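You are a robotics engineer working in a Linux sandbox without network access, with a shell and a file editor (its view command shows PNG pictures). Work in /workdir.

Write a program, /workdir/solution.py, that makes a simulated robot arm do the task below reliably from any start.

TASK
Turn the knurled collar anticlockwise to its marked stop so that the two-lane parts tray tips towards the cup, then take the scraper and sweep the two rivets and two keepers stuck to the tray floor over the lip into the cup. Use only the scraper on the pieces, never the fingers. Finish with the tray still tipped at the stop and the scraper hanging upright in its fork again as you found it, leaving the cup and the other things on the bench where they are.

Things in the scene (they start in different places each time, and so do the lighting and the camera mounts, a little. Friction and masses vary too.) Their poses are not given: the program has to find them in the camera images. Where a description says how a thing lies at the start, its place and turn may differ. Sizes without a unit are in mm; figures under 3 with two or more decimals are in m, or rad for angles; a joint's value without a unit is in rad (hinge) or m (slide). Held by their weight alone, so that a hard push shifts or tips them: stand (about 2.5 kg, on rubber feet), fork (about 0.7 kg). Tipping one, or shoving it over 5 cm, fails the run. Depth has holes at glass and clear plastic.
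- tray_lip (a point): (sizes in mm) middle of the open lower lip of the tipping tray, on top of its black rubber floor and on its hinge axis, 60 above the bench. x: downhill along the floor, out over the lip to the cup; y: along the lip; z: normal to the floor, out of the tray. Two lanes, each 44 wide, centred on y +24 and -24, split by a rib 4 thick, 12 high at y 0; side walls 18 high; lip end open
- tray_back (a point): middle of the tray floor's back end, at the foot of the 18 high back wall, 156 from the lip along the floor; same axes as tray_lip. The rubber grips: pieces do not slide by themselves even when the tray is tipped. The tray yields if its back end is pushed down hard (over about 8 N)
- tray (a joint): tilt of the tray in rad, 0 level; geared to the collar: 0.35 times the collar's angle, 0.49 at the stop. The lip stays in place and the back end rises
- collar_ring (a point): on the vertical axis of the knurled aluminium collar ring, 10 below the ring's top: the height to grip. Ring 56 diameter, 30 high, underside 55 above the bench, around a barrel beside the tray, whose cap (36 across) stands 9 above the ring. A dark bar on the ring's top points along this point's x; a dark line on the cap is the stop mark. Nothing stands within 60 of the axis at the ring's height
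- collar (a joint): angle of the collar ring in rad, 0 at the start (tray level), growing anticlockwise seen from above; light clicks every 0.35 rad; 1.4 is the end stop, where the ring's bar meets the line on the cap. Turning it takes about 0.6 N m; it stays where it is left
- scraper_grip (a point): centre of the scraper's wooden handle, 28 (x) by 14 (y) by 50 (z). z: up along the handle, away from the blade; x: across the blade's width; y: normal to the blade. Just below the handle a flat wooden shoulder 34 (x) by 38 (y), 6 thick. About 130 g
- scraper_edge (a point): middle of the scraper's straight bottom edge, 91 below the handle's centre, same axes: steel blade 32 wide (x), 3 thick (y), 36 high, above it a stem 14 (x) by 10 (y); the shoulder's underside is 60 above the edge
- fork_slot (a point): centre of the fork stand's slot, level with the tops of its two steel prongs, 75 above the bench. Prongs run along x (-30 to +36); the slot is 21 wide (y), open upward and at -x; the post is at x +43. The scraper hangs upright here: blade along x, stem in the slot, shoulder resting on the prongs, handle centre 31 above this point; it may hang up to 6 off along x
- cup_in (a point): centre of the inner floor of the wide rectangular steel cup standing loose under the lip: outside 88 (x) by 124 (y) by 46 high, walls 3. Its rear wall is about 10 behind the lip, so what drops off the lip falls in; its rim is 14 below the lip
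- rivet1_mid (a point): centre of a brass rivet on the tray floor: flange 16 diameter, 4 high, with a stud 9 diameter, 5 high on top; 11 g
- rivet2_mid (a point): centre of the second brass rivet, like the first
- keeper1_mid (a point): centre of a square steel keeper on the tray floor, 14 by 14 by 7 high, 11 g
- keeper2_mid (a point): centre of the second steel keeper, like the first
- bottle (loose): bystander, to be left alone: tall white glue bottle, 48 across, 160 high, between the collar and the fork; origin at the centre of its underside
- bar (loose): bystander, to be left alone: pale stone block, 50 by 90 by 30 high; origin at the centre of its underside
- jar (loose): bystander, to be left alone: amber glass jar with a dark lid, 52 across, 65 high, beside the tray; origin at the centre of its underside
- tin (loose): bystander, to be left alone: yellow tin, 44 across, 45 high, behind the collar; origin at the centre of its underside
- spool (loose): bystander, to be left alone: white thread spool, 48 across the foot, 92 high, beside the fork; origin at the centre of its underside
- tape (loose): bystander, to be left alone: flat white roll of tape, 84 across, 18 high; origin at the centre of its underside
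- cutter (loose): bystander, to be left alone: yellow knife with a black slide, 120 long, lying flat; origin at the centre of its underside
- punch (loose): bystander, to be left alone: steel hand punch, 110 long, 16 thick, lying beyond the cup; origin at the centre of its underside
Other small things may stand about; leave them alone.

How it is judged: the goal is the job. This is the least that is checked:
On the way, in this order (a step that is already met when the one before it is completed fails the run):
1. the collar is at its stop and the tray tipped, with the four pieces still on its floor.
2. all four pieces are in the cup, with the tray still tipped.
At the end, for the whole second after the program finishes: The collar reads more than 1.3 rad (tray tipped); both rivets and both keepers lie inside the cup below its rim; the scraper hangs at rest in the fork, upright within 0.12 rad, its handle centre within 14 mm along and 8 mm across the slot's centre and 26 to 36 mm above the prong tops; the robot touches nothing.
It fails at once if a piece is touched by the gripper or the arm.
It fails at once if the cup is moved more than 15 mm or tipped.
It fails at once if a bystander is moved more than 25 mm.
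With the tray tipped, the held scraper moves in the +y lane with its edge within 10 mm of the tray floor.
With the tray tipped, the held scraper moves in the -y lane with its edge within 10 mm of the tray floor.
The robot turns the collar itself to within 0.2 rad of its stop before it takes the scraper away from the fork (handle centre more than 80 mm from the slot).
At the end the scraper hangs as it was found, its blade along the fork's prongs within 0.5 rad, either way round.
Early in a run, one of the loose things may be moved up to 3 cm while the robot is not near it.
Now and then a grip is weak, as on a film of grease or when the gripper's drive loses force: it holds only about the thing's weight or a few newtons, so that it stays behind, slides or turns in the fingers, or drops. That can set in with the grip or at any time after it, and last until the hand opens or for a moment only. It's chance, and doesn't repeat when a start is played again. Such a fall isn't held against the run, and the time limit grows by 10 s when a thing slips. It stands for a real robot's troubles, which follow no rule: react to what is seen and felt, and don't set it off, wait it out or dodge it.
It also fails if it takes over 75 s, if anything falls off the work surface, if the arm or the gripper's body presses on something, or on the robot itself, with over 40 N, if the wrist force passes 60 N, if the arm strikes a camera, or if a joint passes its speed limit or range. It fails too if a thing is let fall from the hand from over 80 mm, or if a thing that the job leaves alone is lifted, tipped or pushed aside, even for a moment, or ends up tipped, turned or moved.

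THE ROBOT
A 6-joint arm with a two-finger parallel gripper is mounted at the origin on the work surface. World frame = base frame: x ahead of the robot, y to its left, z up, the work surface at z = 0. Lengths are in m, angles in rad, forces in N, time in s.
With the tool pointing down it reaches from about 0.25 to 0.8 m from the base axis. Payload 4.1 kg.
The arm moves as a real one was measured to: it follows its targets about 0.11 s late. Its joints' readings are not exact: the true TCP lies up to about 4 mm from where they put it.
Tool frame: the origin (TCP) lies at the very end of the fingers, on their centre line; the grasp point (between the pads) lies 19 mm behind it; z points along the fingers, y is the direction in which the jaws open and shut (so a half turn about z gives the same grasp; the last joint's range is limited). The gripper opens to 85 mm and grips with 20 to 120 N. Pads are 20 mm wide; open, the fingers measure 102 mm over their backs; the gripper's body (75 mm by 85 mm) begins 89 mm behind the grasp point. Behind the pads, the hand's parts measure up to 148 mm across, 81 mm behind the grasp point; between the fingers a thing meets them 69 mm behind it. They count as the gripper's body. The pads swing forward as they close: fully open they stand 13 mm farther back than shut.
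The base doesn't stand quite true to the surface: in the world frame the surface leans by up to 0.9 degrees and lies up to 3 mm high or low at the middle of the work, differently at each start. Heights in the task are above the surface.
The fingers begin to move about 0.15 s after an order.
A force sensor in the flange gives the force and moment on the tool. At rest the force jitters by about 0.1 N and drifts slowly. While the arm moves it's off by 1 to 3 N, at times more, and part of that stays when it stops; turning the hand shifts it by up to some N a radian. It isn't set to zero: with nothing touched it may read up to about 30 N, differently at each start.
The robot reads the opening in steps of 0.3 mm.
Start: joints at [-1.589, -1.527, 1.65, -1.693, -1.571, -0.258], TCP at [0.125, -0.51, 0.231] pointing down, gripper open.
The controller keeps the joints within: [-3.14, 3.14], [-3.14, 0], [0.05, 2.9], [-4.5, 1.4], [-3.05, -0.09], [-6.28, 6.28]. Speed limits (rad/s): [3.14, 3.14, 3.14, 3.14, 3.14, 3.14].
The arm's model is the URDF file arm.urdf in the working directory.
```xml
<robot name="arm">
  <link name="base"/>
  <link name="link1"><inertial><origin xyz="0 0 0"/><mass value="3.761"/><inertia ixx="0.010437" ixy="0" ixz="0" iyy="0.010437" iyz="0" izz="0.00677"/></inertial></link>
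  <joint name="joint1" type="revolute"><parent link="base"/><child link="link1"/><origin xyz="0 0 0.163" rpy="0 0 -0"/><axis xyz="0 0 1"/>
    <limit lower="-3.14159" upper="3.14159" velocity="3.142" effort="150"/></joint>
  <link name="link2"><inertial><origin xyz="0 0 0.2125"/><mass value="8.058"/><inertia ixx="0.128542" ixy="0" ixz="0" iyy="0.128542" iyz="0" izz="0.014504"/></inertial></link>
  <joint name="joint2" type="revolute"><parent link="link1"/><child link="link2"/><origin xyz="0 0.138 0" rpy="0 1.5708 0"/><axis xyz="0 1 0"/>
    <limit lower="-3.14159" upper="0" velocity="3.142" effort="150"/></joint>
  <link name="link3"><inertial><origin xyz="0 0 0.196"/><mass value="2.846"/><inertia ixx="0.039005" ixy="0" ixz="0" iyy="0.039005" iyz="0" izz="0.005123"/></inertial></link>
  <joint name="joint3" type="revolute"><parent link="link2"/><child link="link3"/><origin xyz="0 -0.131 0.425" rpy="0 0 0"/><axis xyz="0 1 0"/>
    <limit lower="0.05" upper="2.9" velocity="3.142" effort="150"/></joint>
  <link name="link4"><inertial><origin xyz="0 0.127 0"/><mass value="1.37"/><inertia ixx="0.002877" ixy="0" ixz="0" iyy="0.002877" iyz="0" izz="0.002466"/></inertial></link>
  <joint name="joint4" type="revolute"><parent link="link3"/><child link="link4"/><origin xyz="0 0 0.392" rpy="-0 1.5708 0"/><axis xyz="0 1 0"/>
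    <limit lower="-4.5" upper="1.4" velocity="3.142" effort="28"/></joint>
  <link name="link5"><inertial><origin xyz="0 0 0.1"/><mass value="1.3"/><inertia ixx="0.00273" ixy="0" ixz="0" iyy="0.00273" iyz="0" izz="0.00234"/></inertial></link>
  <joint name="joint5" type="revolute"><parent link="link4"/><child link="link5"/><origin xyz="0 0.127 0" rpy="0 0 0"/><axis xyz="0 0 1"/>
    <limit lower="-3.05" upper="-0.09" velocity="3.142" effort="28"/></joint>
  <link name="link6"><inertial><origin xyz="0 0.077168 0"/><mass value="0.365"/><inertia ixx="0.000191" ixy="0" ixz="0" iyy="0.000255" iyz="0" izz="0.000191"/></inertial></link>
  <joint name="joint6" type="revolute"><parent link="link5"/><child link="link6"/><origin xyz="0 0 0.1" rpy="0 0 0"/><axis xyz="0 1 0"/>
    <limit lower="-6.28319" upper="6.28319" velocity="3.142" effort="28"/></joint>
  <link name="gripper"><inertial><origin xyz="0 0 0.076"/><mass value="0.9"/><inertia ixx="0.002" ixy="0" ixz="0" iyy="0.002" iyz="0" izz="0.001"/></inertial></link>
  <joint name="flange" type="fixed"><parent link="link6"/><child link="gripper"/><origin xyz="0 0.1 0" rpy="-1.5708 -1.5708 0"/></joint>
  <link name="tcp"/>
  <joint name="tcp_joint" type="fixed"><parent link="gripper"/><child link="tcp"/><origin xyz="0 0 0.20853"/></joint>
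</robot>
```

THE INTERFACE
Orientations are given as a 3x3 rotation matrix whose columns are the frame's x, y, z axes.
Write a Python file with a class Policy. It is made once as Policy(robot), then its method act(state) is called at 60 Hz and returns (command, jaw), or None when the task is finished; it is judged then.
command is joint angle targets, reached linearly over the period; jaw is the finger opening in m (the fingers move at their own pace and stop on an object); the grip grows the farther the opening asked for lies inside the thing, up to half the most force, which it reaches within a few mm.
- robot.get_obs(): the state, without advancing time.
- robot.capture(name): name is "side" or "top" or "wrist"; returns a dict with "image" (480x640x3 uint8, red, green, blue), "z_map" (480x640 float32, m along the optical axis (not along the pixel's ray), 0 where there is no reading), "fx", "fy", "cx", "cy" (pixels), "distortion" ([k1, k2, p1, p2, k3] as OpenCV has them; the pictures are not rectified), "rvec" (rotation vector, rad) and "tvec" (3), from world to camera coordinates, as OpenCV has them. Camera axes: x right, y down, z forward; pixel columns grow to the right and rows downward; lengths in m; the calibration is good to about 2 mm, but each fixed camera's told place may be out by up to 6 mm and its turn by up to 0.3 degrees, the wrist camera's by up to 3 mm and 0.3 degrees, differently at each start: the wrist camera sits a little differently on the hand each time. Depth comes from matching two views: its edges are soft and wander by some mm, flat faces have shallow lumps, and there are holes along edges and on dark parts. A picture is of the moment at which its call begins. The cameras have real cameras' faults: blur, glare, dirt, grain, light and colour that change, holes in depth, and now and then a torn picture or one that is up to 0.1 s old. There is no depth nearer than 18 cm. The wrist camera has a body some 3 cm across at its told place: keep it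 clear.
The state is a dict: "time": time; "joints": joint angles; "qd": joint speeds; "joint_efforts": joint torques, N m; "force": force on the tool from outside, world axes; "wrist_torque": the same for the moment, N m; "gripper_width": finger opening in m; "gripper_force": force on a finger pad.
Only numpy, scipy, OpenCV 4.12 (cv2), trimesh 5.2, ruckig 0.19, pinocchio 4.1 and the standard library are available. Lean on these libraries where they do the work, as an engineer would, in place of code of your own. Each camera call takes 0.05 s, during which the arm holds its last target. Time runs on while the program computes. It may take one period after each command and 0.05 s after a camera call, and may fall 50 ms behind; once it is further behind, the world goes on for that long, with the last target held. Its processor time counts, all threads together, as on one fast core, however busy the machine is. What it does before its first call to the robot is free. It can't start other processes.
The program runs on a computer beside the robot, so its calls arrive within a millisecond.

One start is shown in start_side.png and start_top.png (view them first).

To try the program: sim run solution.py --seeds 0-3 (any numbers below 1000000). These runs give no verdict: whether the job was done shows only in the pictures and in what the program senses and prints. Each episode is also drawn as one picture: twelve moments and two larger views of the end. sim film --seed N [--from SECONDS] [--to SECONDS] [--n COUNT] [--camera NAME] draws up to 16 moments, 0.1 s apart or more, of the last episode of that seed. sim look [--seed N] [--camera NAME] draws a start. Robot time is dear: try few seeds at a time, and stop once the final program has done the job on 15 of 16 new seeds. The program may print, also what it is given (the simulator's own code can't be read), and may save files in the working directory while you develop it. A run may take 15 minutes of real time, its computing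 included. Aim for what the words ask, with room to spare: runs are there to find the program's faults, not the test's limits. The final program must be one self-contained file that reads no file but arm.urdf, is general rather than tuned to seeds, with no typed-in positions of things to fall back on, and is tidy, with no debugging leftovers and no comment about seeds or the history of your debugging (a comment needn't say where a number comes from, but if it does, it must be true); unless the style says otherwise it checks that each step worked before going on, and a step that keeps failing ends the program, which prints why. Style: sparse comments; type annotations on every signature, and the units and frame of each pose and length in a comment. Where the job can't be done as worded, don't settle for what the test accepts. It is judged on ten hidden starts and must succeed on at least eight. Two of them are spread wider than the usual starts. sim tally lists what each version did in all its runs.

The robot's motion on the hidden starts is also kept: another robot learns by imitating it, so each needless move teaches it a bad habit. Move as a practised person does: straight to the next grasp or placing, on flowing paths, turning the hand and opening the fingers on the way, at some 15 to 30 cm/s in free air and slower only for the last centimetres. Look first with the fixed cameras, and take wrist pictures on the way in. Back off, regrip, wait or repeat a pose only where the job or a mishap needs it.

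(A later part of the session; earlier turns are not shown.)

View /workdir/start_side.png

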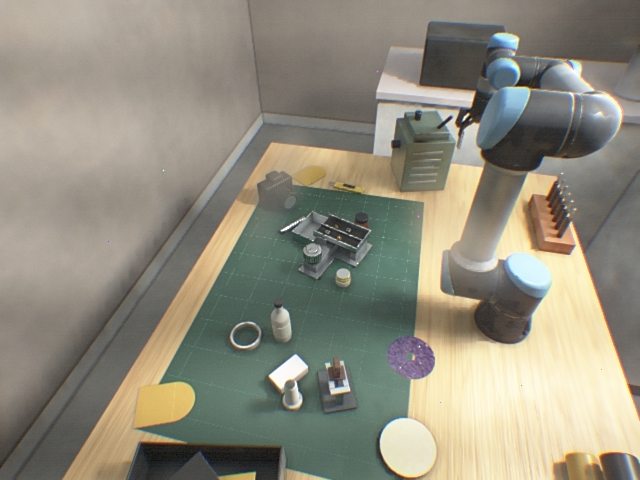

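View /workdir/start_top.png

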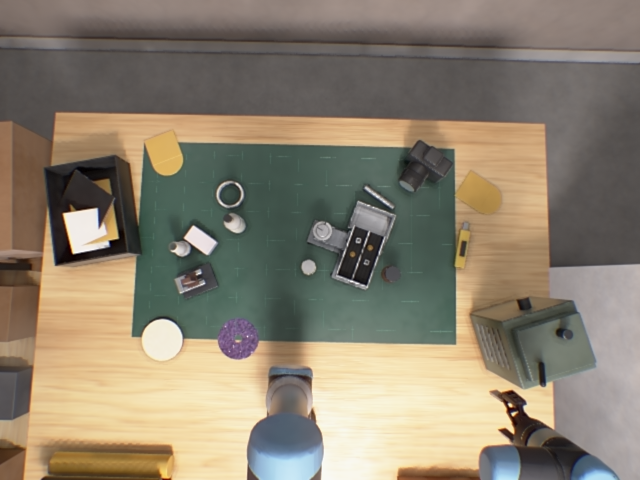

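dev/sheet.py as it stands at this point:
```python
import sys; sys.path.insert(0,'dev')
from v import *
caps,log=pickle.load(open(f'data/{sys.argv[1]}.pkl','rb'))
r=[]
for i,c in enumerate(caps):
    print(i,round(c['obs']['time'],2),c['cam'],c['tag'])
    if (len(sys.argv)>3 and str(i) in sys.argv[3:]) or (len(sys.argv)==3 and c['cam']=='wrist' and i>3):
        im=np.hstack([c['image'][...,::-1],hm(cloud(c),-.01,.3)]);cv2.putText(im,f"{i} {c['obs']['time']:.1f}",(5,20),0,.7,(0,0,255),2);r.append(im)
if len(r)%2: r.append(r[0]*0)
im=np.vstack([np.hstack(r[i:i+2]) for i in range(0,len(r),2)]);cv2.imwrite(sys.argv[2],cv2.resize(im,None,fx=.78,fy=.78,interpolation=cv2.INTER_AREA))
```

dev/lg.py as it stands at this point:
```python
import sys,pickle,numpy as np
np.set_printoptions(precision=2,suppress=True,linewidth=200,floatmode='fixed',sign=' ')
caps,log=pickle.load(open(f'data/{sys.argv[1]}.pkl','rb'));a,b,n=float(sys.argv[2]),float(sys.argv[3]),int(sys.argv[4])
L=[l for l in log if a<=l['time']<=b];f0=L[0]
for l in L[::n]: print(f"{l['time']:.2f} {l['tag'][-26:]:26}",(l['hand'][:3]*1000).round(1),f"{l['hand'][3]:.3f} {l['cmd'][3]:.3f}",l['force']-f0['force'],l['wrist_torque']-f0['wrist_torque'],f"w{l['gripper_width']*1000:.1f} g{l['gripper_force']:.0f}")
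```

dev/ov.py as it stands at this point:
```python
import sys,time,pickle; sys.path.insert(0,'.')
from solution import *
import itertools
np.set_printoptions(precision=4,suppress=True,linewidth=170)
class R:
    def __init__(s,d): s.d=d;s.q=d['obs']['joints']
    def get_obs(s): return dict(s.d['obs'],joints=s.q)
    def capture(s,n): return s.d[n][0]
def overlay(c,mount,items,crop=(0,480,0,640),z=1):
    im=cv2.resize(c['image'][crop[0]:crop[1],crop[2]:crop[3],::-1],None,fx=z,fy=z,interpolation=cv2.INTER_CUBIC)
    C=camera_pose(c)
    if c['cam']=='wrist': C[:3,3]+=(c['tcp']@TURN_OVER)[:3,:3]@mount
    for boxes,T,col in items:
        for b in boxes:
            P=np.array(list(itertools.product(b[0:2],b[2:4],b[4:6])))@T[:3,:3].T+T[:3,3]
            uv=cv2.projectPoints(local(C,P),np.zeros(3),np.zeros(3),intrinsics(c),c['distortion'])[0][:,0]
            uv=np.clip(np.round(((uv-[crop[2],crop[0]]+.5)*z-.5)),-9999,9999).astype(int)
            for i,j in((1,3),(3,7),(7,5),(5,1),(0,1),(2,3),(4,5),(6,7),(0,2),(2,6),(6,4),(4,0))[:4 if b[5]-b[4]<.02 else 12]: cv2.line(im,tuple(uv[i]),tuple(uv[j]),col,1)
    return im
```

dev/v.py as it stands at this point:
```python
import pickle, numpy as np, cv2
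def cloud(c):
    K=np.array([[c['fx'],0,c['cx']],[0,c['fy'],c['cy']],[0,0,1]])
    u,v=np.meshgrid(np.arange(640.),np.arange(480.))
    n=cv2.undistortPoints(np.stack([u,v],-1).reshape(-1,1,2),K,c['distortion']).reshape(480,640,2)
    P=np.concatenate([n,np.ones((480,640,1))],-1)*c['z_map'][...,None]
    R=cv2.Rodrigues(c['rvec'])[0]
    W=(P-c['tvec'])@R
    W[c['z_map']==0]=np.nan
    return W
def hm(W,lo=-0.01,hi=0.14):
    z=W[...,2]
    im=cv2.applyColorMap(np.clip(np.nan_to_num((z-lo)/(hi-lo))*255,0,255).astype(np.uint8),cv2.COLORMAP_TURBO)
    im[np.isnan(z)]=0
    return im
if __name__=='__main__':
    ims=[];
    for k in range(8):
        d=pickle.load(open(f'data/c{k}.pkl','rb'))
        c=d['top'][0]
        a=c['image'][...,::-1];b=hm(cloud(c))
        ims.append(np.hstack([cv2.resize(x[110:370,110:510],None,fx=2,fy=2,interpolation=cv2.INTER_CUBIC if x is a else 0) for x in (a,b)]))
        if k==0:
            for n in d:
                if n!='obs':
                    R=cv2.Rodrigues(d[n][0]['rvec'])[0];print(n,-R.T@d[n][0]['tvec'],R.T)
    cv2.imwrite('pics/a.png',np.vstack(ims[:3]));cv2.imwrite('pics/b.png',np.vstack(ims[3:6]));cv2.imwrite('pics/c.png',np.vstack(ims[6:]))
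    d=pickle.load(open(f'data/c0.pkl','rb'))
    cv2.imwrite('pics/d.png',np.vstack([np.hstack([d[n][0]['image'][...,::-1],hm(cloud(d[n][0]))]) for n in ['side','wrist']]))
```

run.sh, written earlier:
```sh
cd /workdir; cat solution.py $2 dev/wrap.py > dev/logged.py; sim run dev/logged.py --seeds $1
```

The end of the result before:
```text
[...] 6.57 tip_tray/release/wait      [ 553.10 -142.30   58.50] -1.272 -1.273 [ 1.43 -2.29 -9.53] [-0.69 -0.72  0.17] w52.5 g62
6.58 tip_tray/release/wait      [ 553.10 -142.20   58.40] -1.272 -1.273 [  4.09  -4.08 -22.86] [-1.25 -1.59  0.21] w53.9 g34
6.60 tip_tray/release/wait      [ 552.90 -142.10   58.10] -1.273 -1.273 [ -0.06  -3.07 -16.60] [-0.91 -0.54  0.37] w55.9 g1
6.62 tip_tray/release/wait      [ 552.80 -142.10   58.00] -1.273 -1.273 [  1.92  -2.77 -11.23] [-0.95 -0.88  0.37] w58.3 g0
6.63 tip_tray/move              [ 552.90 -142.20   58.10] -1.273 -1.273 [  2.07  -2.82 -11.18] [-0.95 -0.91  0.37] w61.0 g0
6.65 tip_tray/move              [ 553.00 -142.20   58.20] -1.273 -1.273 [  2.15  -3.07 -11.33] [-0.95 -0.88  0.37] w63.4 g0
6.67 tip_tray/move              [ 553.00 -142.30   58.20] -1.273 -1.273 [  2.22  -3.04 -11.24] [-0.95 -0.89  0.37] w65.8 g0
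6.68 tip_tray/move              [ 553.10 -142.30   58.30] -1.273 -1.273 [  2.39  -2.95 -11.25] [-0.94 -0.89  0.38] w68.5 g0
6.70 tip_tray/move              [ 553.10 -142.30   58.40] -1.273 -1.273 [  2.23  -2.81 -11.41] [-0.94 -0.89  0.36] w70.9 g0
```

```bash
cd /workdir; sim film --seed 0 --from 5.4 --to 6.2 --n 9 --camera wrist; sim film --seed 5 --from 5.6 --to 6.7 --n 12 --camera wrist; sim film --seed 4 --from 14.0 --to 15.5 --n 16 --camera wrist; ls pics
```

```text
picture: /workdir/pics/part_1_0.png
picture: /workdir/pics/part_2_5.png
picture: /workdir/pics/part_3_4.png
a.png
b.png
c.png
d.png
film_11_0.png
film_11_4.png
film_11_5.png
film_14_0.png
film_14_4.png
film_14_5.png
part_0_0.png
part_1_0.png
part_2_5.png
part_3_4.png
```

View /workdir/pics/part_1_0.png

View /workdir/pics/part_2_5.png

View /workdir/pics/part_3_4.png

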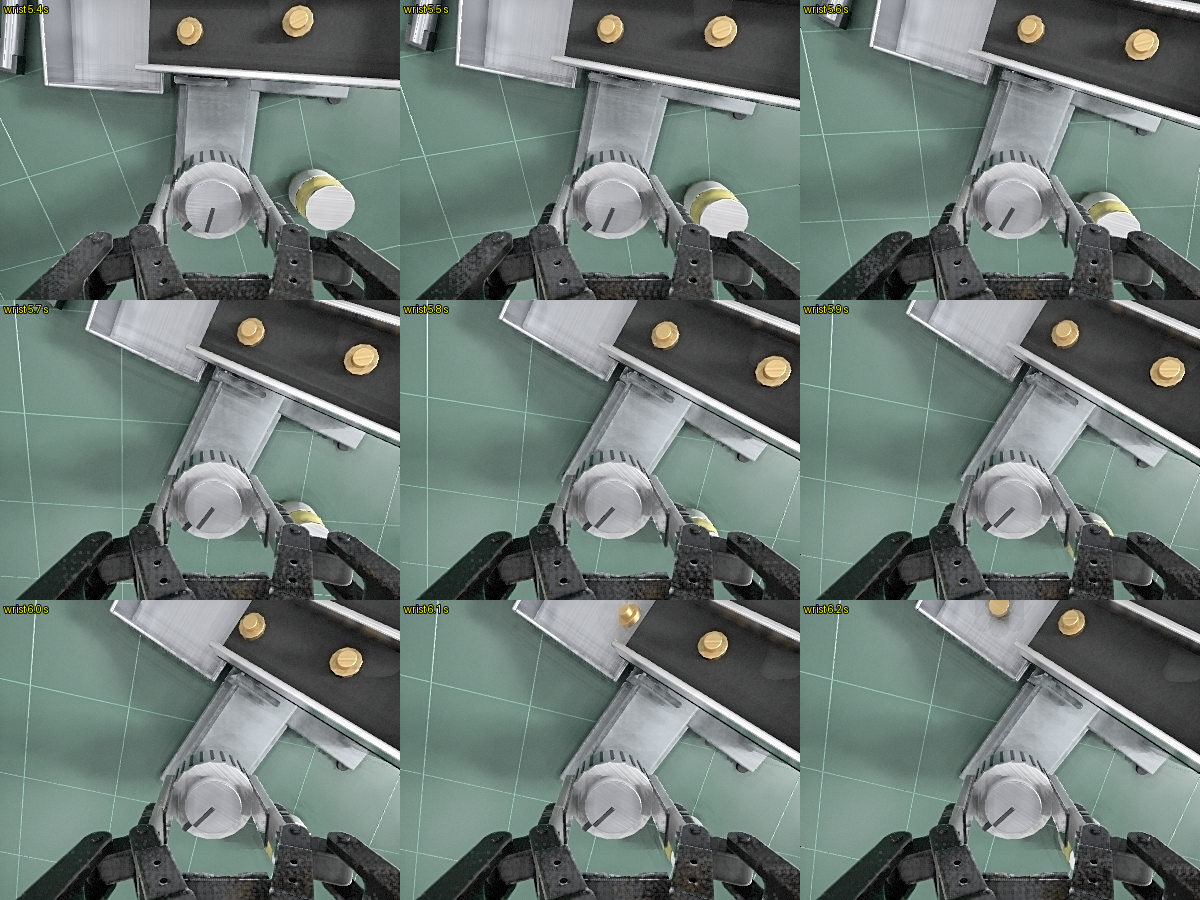

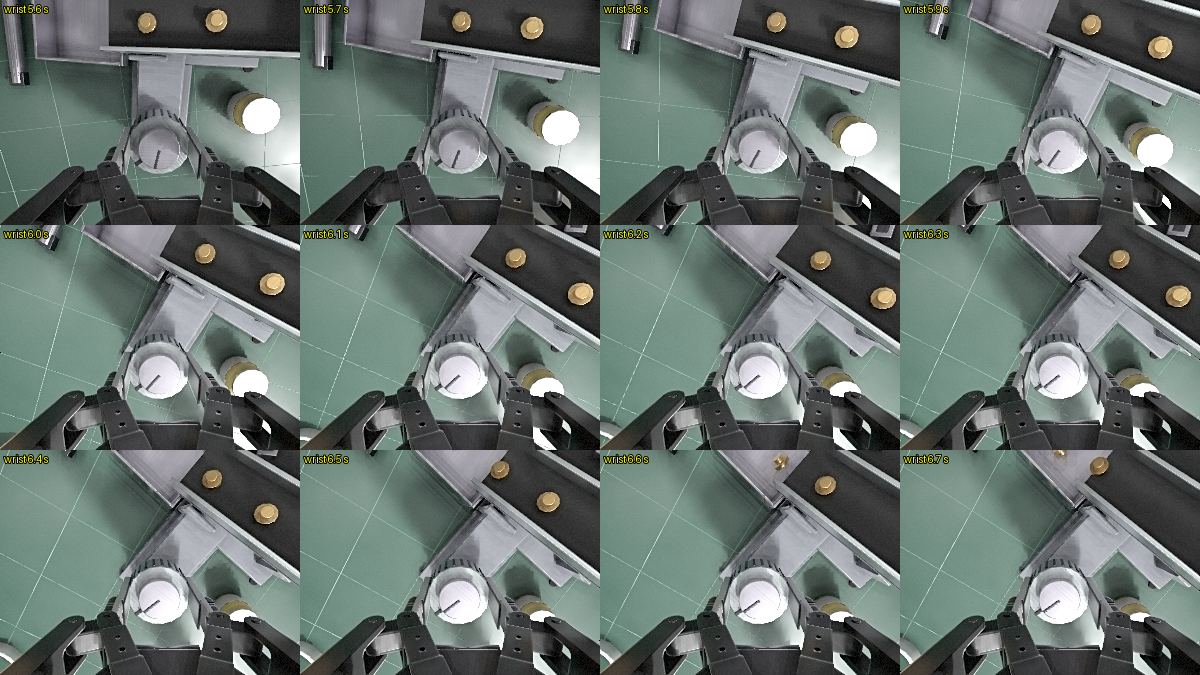

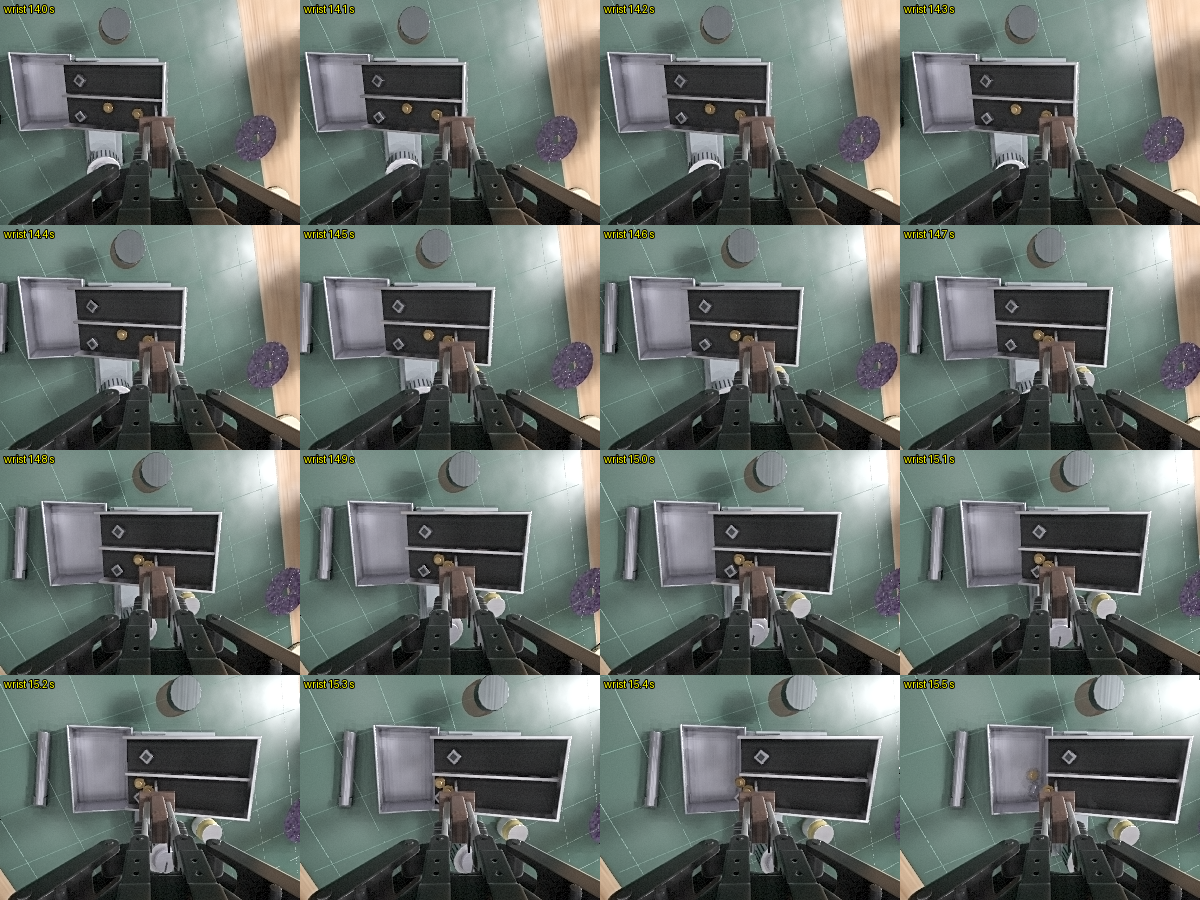

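```bash
cd /workdir; cat > dev/x1.py <<'E'

class Policy(Policy):
    def job(self):
        self.survey()
        yield from self.tip_tray()
    def turn_collar(self, angle):
        arm=self.arm
        arm.target[2]+=0.0007
        start=arm.aim
        yield from arm.move(Via(start@pose(yaw=1.0),1.0*LEVER))
        for a in (1.15,1.25,1.32,1.39):
            yield from arm.move(Via(start@pose(yaw=a),0.3*LEVER))
            yield from arm.wait(0.6)
            self.robot.capture('wrist')
E
bash dev/run.sh 0,5 dev/x1.py; python dev/sheet.py r61447 pics/a.png 5 6 7 8 9 >/dev/null; python dev/sheet.py r15038 pics/b.png 5 6 7 8 9 >/dev/null; python -c "
import cv2,numpy as np
cv2.imwrite('pics/a.png',cv2.resize(np.vstack([cv2.imread('pics/a.png'),cv2.imread('pics/b.png')]),None,fx=.7,fy=.7))"
```

View /workdir/pics/a.png

```text
seed 0: ran (12.21 s, 0.06 s of it while the program computed)
  peaks (forces smoothed over 0.04 s; joint_speed as a share of its limit): {'wrist_N': 15.35, 'joint_speed': 0.38}
  printed:
    Done: both lanes are clear and the scraper hangs in its fork.
    log r61447 mount [ 1.  -0.8 -3. ] stand [ 0.54 -0.28 -0.44] fork [0.63 0.34 1.66]
seed 5: ran (12.51 s, 0.06 s of it while the program computed)
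  peaks (forces smoothed over 0.04 s; joint_speed as a share of its limit): {'wrist_N': 13.33, 'joint_speed': 0.33}
  printed:
    Done: both lanes are clear and the scraper hangs in its fork.
    log r15038 mount [-2.6 -0.7  0.2] stand [ 0.63 -0.13 -0.14] fork [0.38 0.33 1.16]
seed 0 drawn, picture: /workdir/pics/film_16_0.png
seed 5 drawn, picture: /workdir/pics/film_16_5.png
2 run
```

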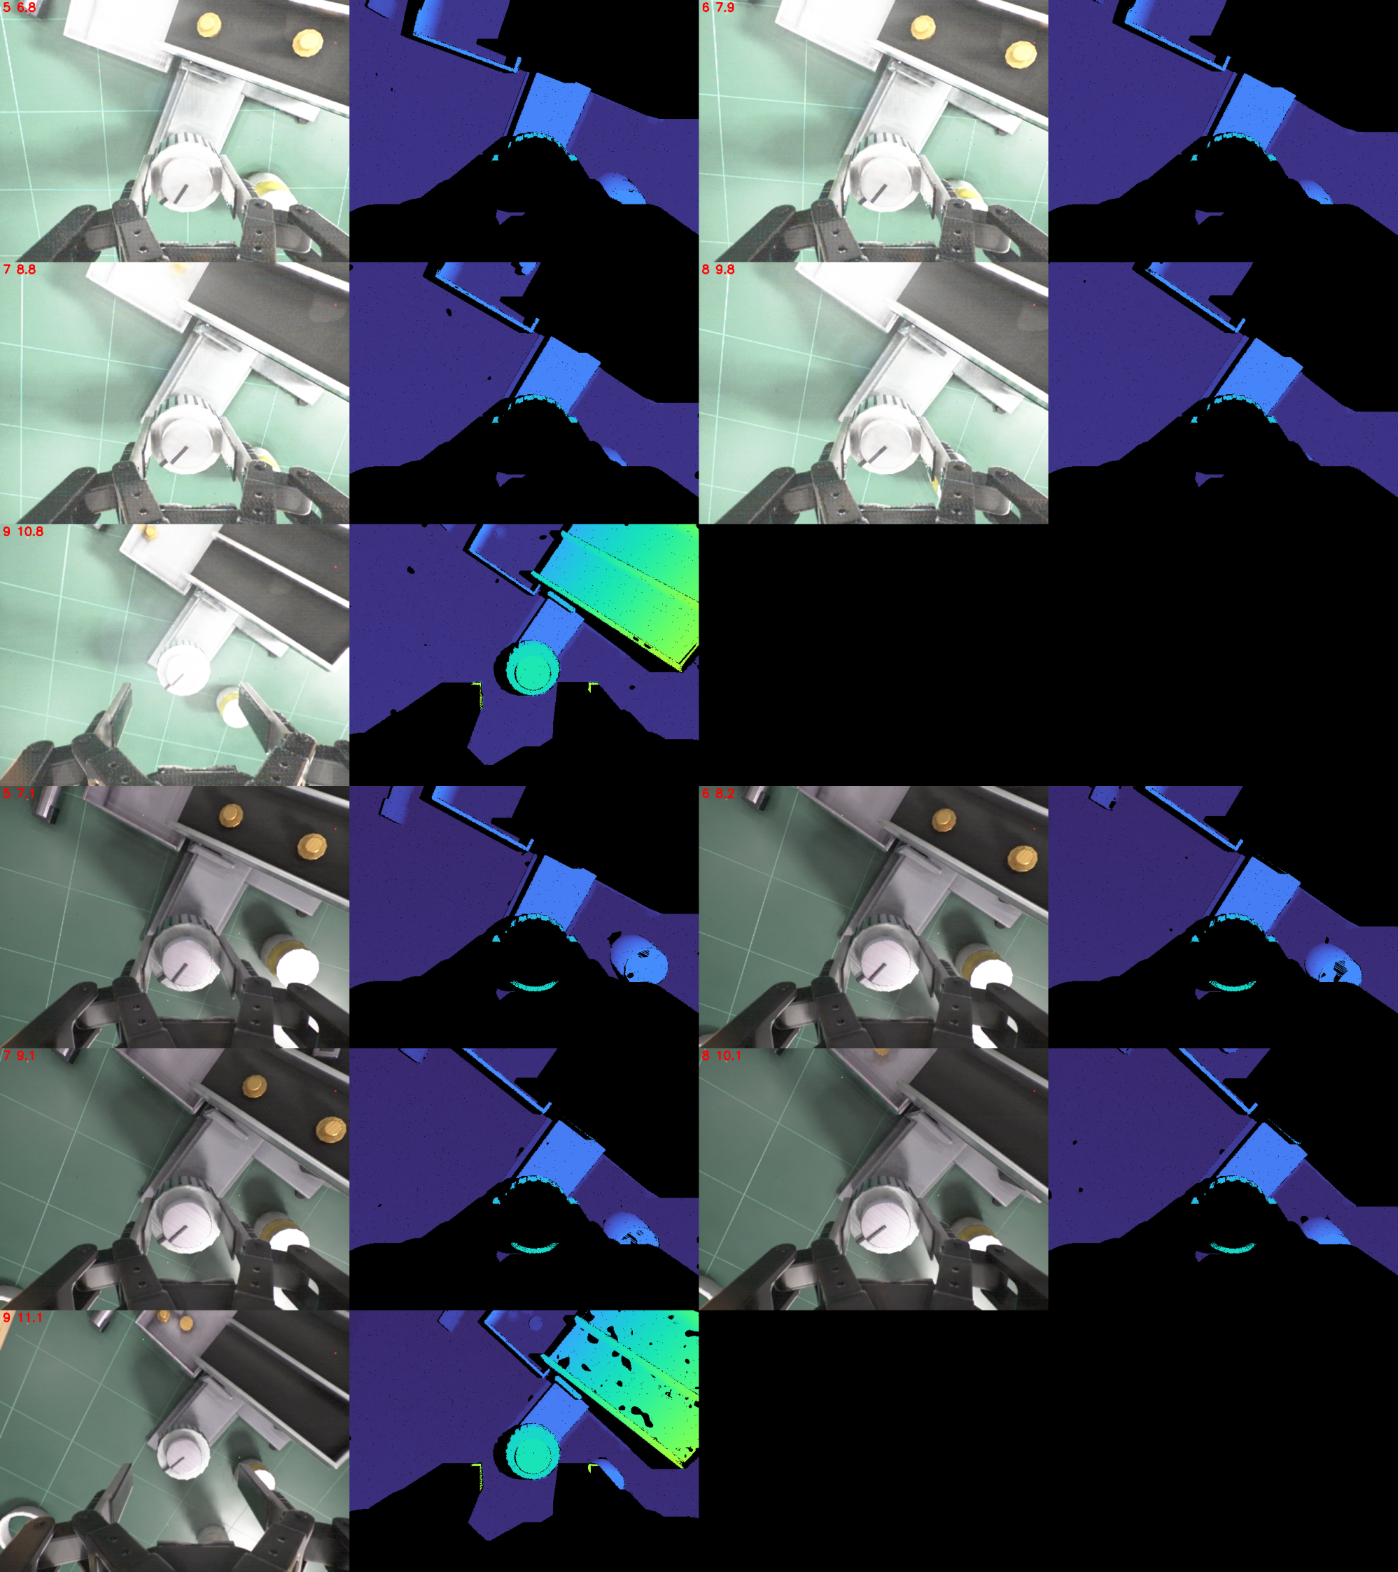

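```bash
cd /workdir; cp data/r61447.pkl data/old0.pkl; cat > dev/x2.py <<'E'

COLLAR_STOP=1.25
class Policy(Policy):
    def job(self):
        self.survey()
        yield from self.tip_tray()
        yield from self.take_scraper()
        arm=self.arm
        yield from arm.move(Via(self.grasp_pose(CLEAR_Z - 0.015), FAST, 0.06),Via(self.blade_at(SWEEP_FROM, LANE_Y, 0.06), FAST, 0.02),Via(self.blade_at(SWEEP_FROM, LANE_Y, 0.035), NEAR))
        yield from arm.wait(0.2)
        print(self.find_tray(self.look(),0.4375))
        yield from arm.move(Via(self.blade_at(SWEEP_FROM, LANE_Y, 0.002), .06),Via(self.blade_at(-.09, LANE_Y, 0.002), .04))
        for _ in range(3):
            self.look(); yield from arm.wait(0.3)
    def turn_collar(self, angle):
        yield from self.arm.move(Via(self.arm.aim@pose(yaw=1.25),0.8*LEVER))
        yield from self.arm.wait(.2)
E
bash dev/run.sh 0 dev/x2.py; python dev/sheet.py r61447 pics/a.png 7 8 9 10 >/dev/null
```

View /workdir/pics/a.png

```text
seed 0: ran (19.07 s, 0.07 s of it while the program computed)
  peaks (forces smoothed over 0.04 s; joint_speed as a share of its limit): {'wrist_N': 17.44, 'joint_speed': 0.37}
  printed:
    0.4380867433827408
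    Done: both lanes are clear and the scraper hangs in its fork.
    log r61447 mount [ 1.  -0.8 -3. ] stand [ 0.54 -0.28 -0.44] fork [0.62 0.34 1.72]
seed 0 drawn, picture: /workdir/pics/film_17_0.png
1 run
```

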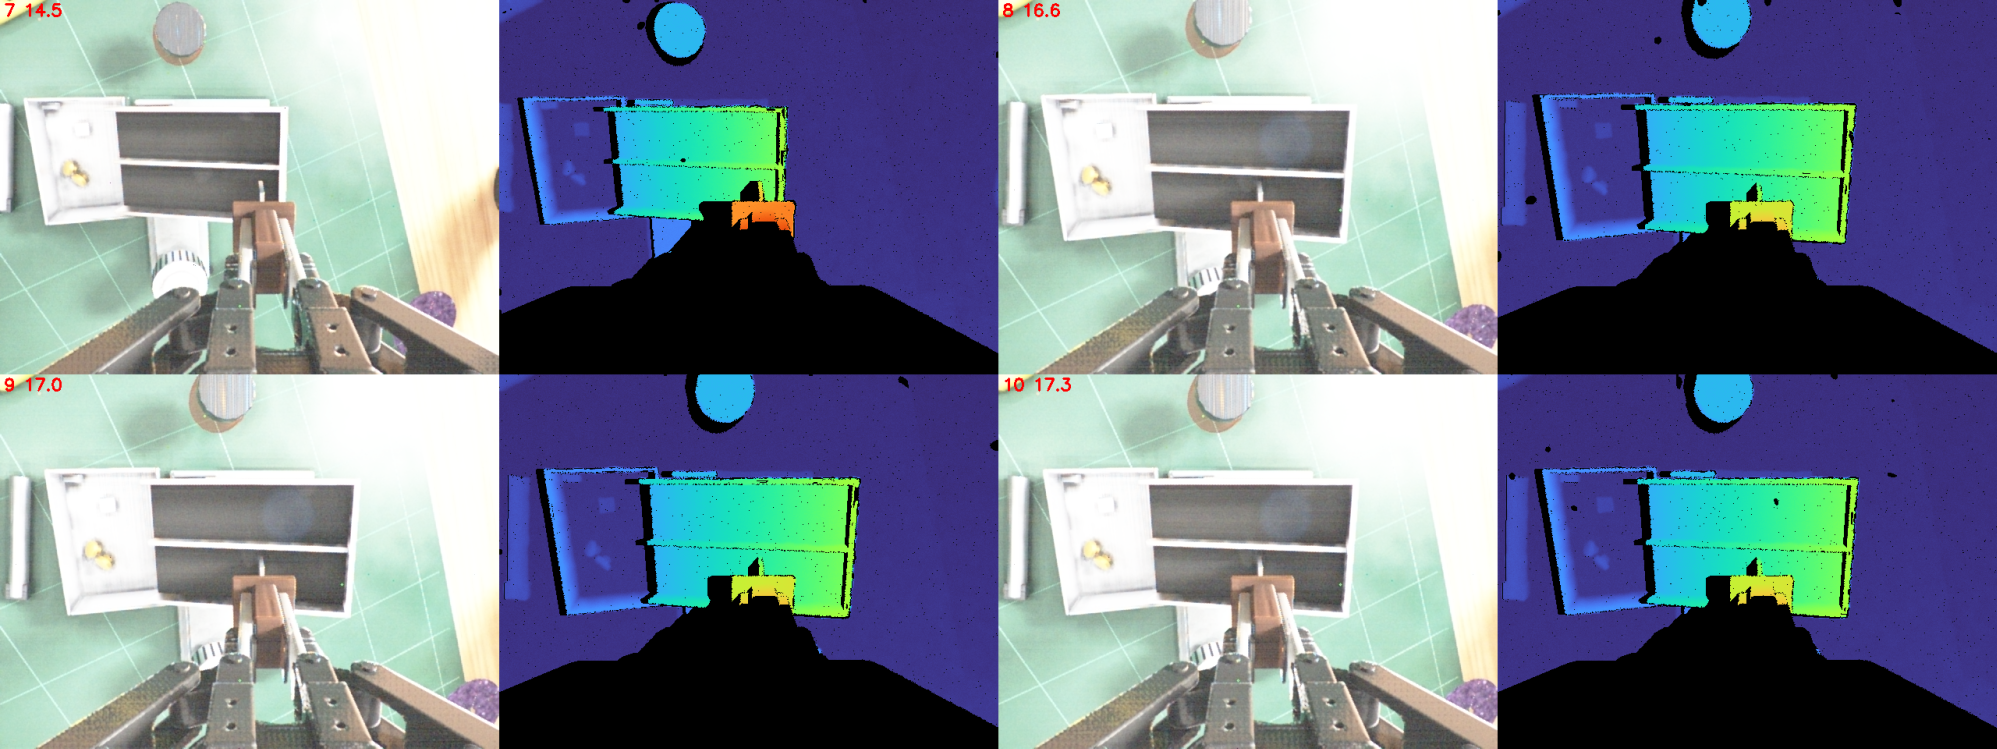

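```bash
cd /workdir; python dev/lg.py r61447 5.8 7.4 6 | cut -c1-200; sim film --seed 0 --from 6.1 --to 7.6 --n 16 --camera wrist
```

View /workdir/pics/part_4_0.png

```text
5.81 tip_tray/turn_collar/move  [ 553.00 -142.30   58.50] -1.702 -1.606 [ 0.00  0.00  0.00] [ 0.00  0.00  0.00] w52.5 g61
5.91 tip_tray/turn_collar/move  [ 553.00 -142.30   58.50] -1.622 -1.526 [ 0.06 -0.35 -0.83] [-0.04 -0.11  0.05] w52.5 g61
6.01 tip_tray/turn_collar/move  [ 553.00 -142.40   58.50] -1.542 -1.447 [-0.86  0.65 -0.08] [-0.09 -0.07 -0.21] w52.5 g61
6.11 tip_tray/turn_collar/move  [ 553.10 -142.40   58.50] -1.464 -1.394 [-1.04  0.60 -0.44] [-0.07 -0.20 -0.10] w52.5 g61
6.21 tip_tray/turn_collar/wait  [ 553.10 -142.30   58.50] -1.409 -1.387 [-1.44  0.29 -0.65] [-0.06 -0.26 -0.03] w52.5 g61
6.31 tip_tray/turn_collar/wait  [ 553.10 -142.30   58.50] -1.392 -1.387 [-1.57  0.64 -1.01] [-0.04 -0.27  0.00] w52.5 g61
6.41 tip_tray/release/wait      [ 553.10 -142.30   58.50] -1.388 -1.387 [-1.20  0.86 -0.85] [-0.04 -0.28  0.00] w52.5 g61
6.51 tip_tray/release/wait      [ 553.10 -142.30   58.50] -1.388 -1.387 [-1.43  0.68 -0.78] [-0.04 -0.28  0.00] w52.5 g61
6.61 tip_tray/move              [ 552.70 -142.30   57.80] -1.387 -1.387 [  1.57  -1.82 -12.02] [-0.97 -1.14  0.40] w63.4 g0
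6.71 tip_tray/move              [ 552.60 -142.30   58.40] -1.387 -1.387 [  1.75  -1.83 -12.43] [-0.96 -1.15  0.40] w78.4 g0
6.81 tip_tray/move              [ 552.50 -142.20   63.90] -1.387 -1.387 [  1.71  -2.62 -13.60] [-0.97 -1.13  0.40] w84.9 g0
6.91 tip_tray/move              [ 552.70 -142.30   76.00] -1.387 -1.387 [  0.88  -1.66 -12.22] [-0.97 -1.15  0.41] w84.9 g0
7.01 tip_tray/move              [ 552.80 -142.30   90.60] -1.387 -1.387 [  1.48  -2.41 -12.21] [-0.97 -1.14  0.39] w84.9 g0
7.11 tip_tray/move              [ 552.90 -142.40  105.60] -1.387 -1.387 [  1.27  -1.50 -12.11] [-0.98 -1.14  0.40] w84.9 g0
7.21 tip_tray/move              [ 553.00 -142.40  120.60] -1.387 -1.387 [  1.30  -1.88 -12.36] [-0.97 -1.12  0.40] w84.9 g0
7.31 tip_tray/move              [ 553.00 -142.40  135.60] -1.387 -1.387 [  1.83  -1.91 -12.52] [-0.97 -1.14  0.40] w84.9 g0
picture: /workdir/pics/part_4_0.png
```

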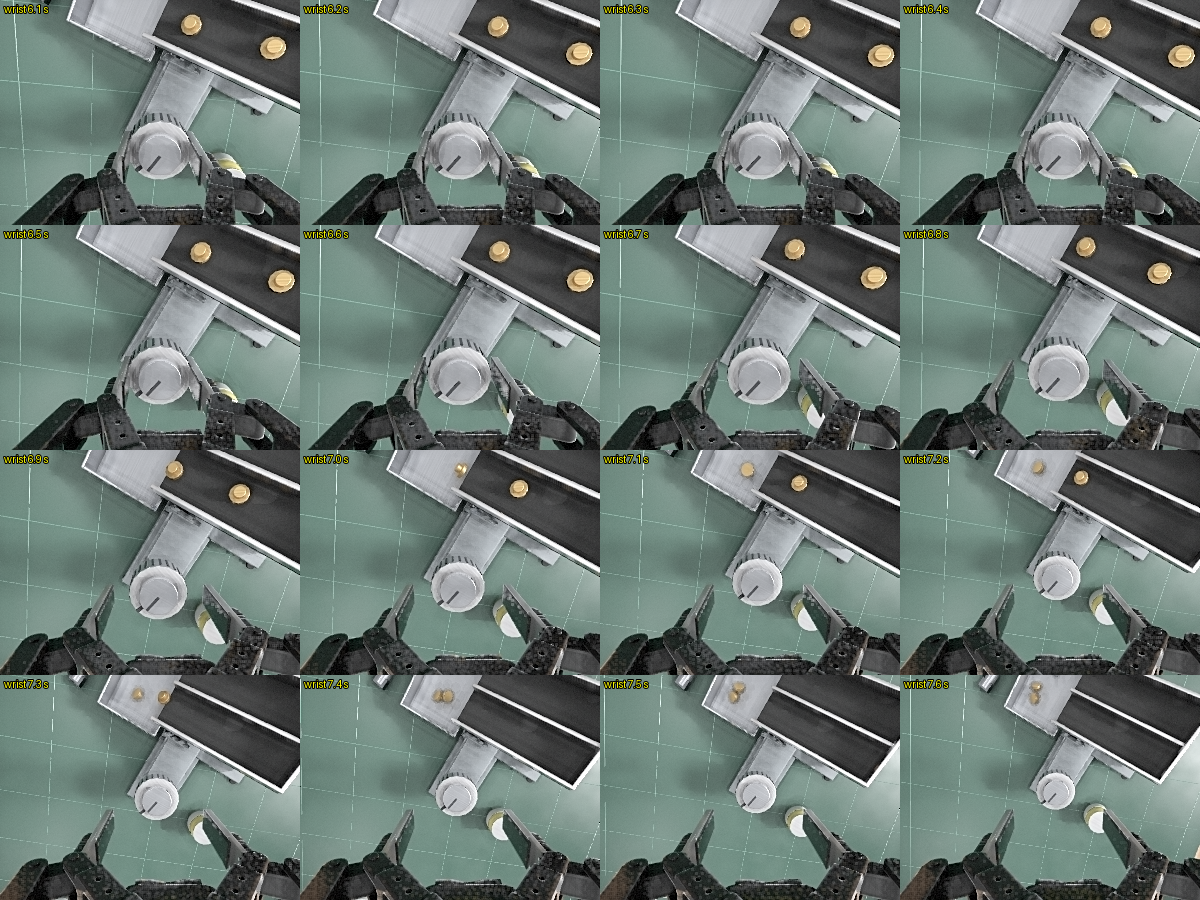

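```bash
cd /workdir; cat > dev/t3.py <<'E'
from ov import *
from v import cloud
rows=[]
for n,i in(('r61447',7),('r61447',9),('r19230',7),('r19230',10)):
    c=pickle.load(open(f'data/{n}.pkl','rb'))[0][i];H=c['tcp']@TURN_OVER
    P=cloud(c).reshape(-1,3);P=P[np.isfinite(P[:,2])];Q=local(H,P)+c['mount'];Q=Q[(abs(Q[:,0])<.04)&(abs(Q[:,1])<.03)&(Q[:,2]>-.085)]
    im=np.zeros((520,700,3),np.uint8)
    for b in SCRAPER:
        cv2.rectangle(im,(int(170+b[0]*4000),int(160-(b[4]+.018)*4000)),(int(170+b[1]*4000),int(160-(b[5]+.018)*4000)),(0,0,200))
        cv2.rectangle(im,(int(520+b[2]*4000),int(160-(b[4]+.018)*4000)),(int(520+b[3]*4000),int(160-(b[5]+.018)*4000)),(0,0,200))
    v=(160-Q[:,2]*4000).astype(int);im[v,(170+Q[:,0]*4000).astype(int)]=255;im[v,(520+Q[:,1]*4000).astype(int)]=255
    rows.append(np.hstack([im,overlay(c,c['mount'],[(SCRAPER,H@pose(z=.018),(0,255,0))],(215,345,275,405),4)]))
cv2.imwrite('pics/a.png',np.vstack(rows))
E
python dev/t3.py
```

View /workdir/pics/a.png

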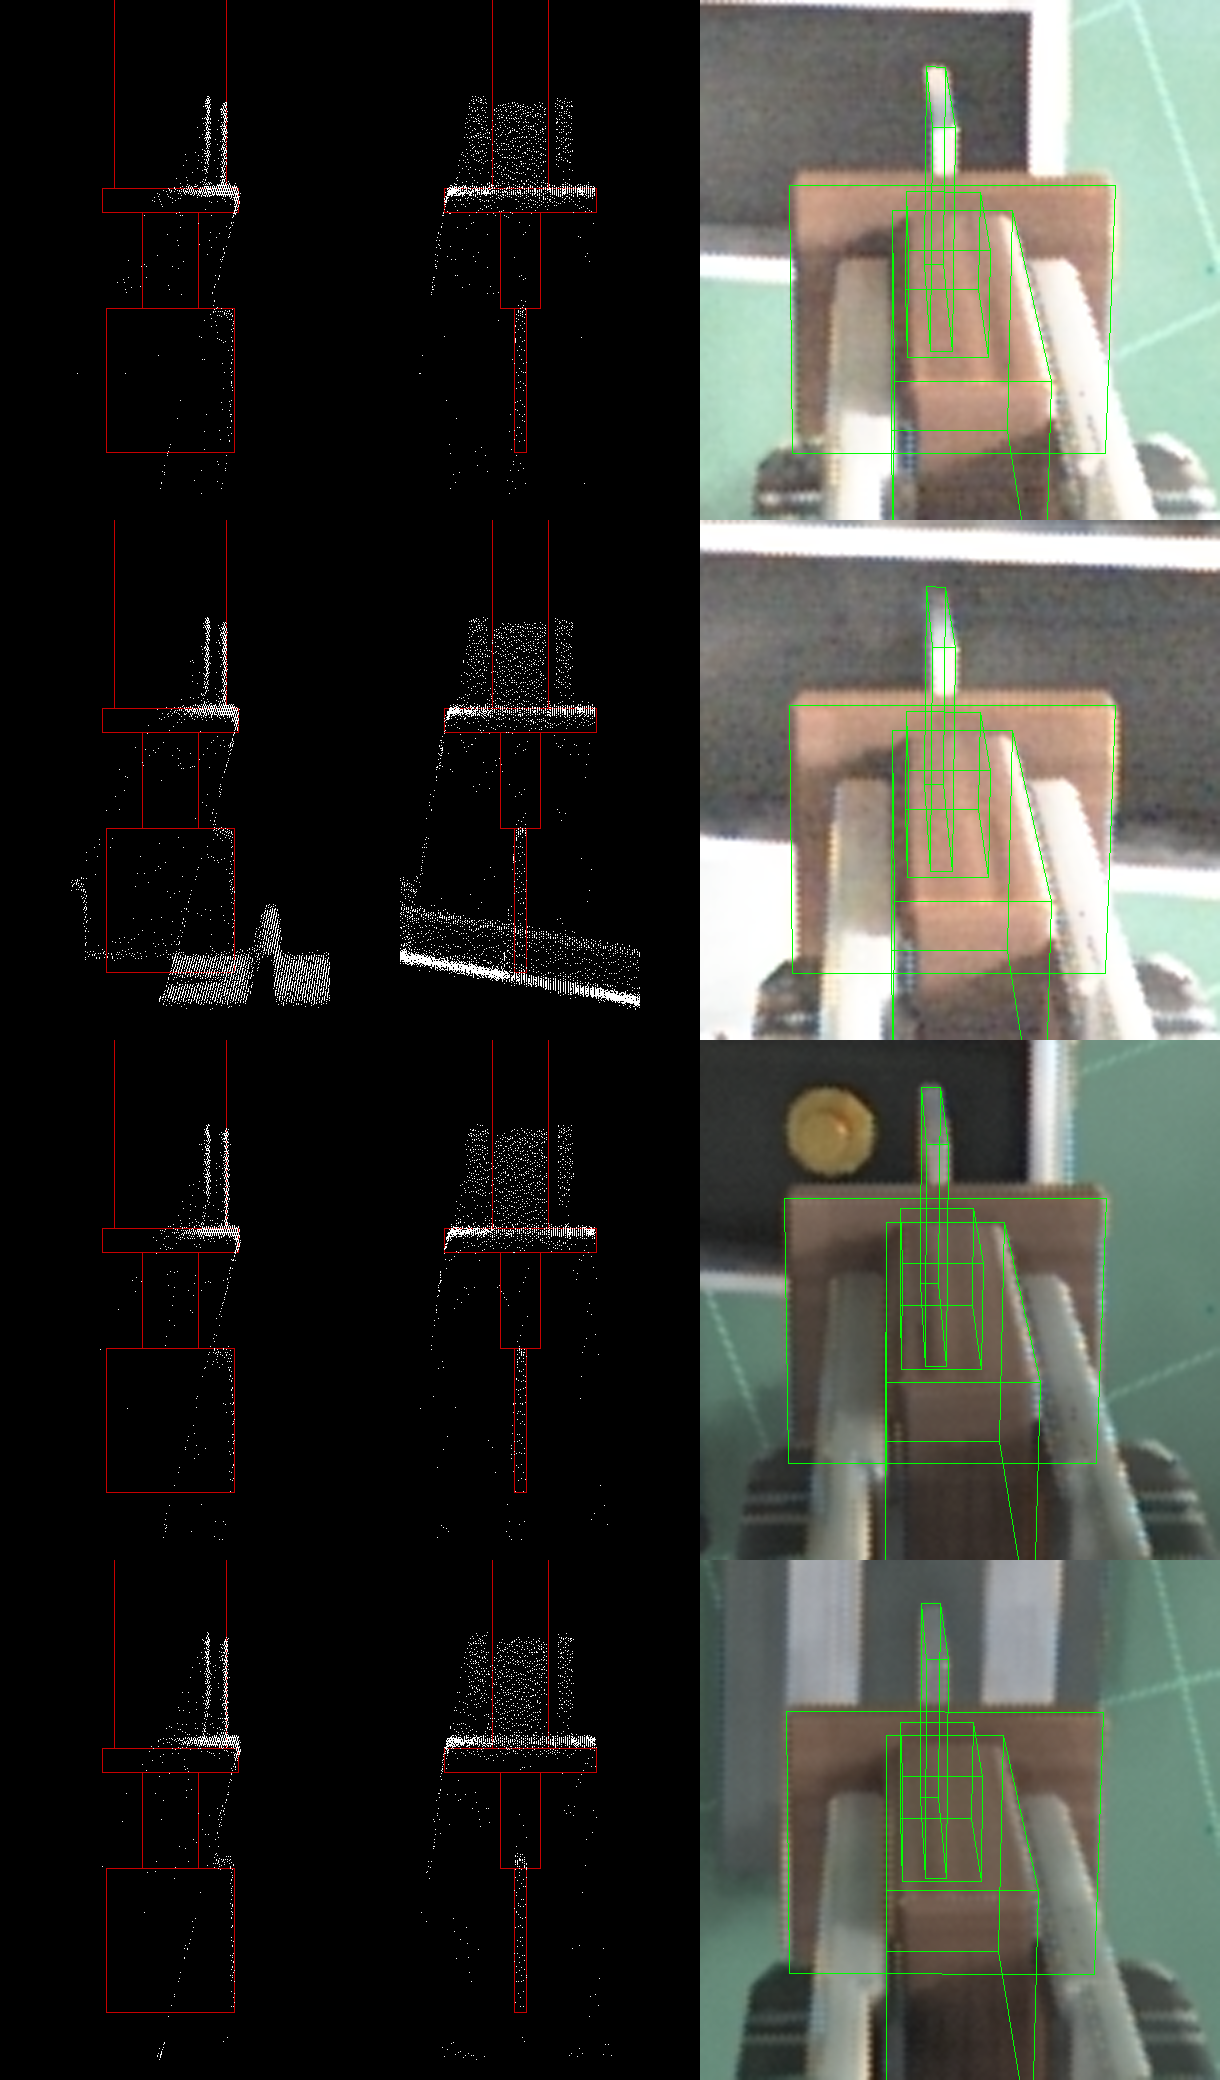

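```bash
cd /workdir; cat > dev/t4.py <<'E'
from ov import *
from v import cloud
for n in('r19230','r15038','r61447','old0'):
    caps,log=pickle.load(open(f'data/{n}.pkl','rb'));X0=inv(caps[0]['tcp'])@camera_pose(caps[0])
    T=np.array([l['time'] for l in log]);Z=np.array([l['hand'][:3] for l in log])
    for c in caps[4:]:
        if c['cam']!='wrist':continue
        d=(camera_pose(c)@inv(X0))[:3,3]-c['tcp'][:3,3];i=np.searchsorted(T,c['obs']['time']+1e-6)-1;v=(Z[i-1]-Z[i-2])*60
        P=cloud(c).reshape(-1,3);P=P[np.isfinite(P[:,2])];ctr=c['stand'][:2,3] if c['tcp'][1,3]<.12 else c['fork'][:2,3]
        b=find_bench(P,ctr,.25)
        print(n,c['tag'].ljust(26),d*1000,(v*1000).round(0),'bench',round(1000*(b[2,3]-b[:2,2]@ctr),1))
E
python dev/t4.py
```

```text
r19230 tip_tray/retry/look        [-0.0676  0.0007  2.8296] [  1.  -0. -42.] bench 2.3
r19230 tip_tray/look              [-0.0013  0.0003 -0.0084] [  1.   2. 150.] bench 2.3
r19230 take_scraper/retry/look    [-0.0382 -0.0386  2.9476] [  0.   1. -43.] bench 1.1
r19230 sweep/retry/look           [0.002  0.0072 0.0002] [-1.  0. -3.] bench 1.5
r19230 sweep/look                 [-0.0035  0.0059 -0.0061] [-83.  -3.  43.] bench 1.3
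r19230 sweep/look                 [0.0009 0.0052 0.0001] [ 40. -12.  75.] bench 2.4
r19230 hang_scraper/look          [0.0781 0.0396 2.7354] [ -2.  -1. -88.] bench 1.2
r19230 hang_scraper/look          [ 0.05    0.0203 -0.1821] [-2. -1.  6.] bench 1.2
r15038 tip_tray/retry/look        [ 0.0027  0.0049 -0.0063] [  1.   1. -42.] bench -0.2
r15038 tip_tray/turn_collar       [ 0.003   0.0039 -0.0033] [0. 0. 0.] bench 0.1
r15038 tip_tray/turn_collar       [ 0.0006  0.0037 -0.0074] [0. 0. 0.] bench -0.1
r15038 tip_tray/turn_collar       [ 0.0025  0.0058 -0.0012] [0. 0. 0.] bench -0.1
r15038 tip_tray/turn_collar       [-0.0004  0.0039 -0.0039] [-0.  0.  0.] bench -0.2
r15038 tip_tray/look              [-0.0238  0.0396 -6.2534] [  0.  -1. 150.] bench 0.1
r61447 tip_tray/retry/look        [-0.1199 -0.006   3.3105] [  1.   0. -43.] bench 3.8
r61447 tip_tray/look              [-0.0009  0.0032 -0.0078] [  0.  -0. 150.] bench 3.4
r61447 take_scraper/retry/look    [-0.1013 -0.073   3.2276] [  1.   0. -42.] bench 8.7
r61447 look                       [-0.0029  0.0021 -0.0072] [-1.  0. -4.] bench 3.1
r61447 look                       [ 0.0054  0.0036 -0.0056] [ 27. -10. -15.] bench 3.4
r61447 look                       [-0.0025  0.0026 -0.0061] [0. 0. 0.] bench 3.5
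r61447 look                       [ 0.0003  0.0008 -0.0014] [0. 0. 0.] bench 3.5
old0 tip_tray/retry/look        [-0.1134 -0.0043  3.2848] [  1.   0. -43.] bench 3.8
old0 tip_tray/turn_collar       [ 0.0011  0.0001 -0.0053] [0. 0. 0.] bench 3.8
old0 tip_tray/turn_collar       [ 0.0019 -0.0002 -0.0014] [0. 0. 0.] bench 3.6
old0 tip_tray/turn_collar       [ 0.0051  0.0018 -0.0001] [0. 0. 0.] bench 3.4
old0 tip_tray/turn_collar       [-0.0003  0.0014 -0.005 ] [0. 0. 0.] bench 3.4
old0 tip_tray/look              [ 0.0011  0.0003 -0.0012] [  0.   0. 150.] bench 3.4
```

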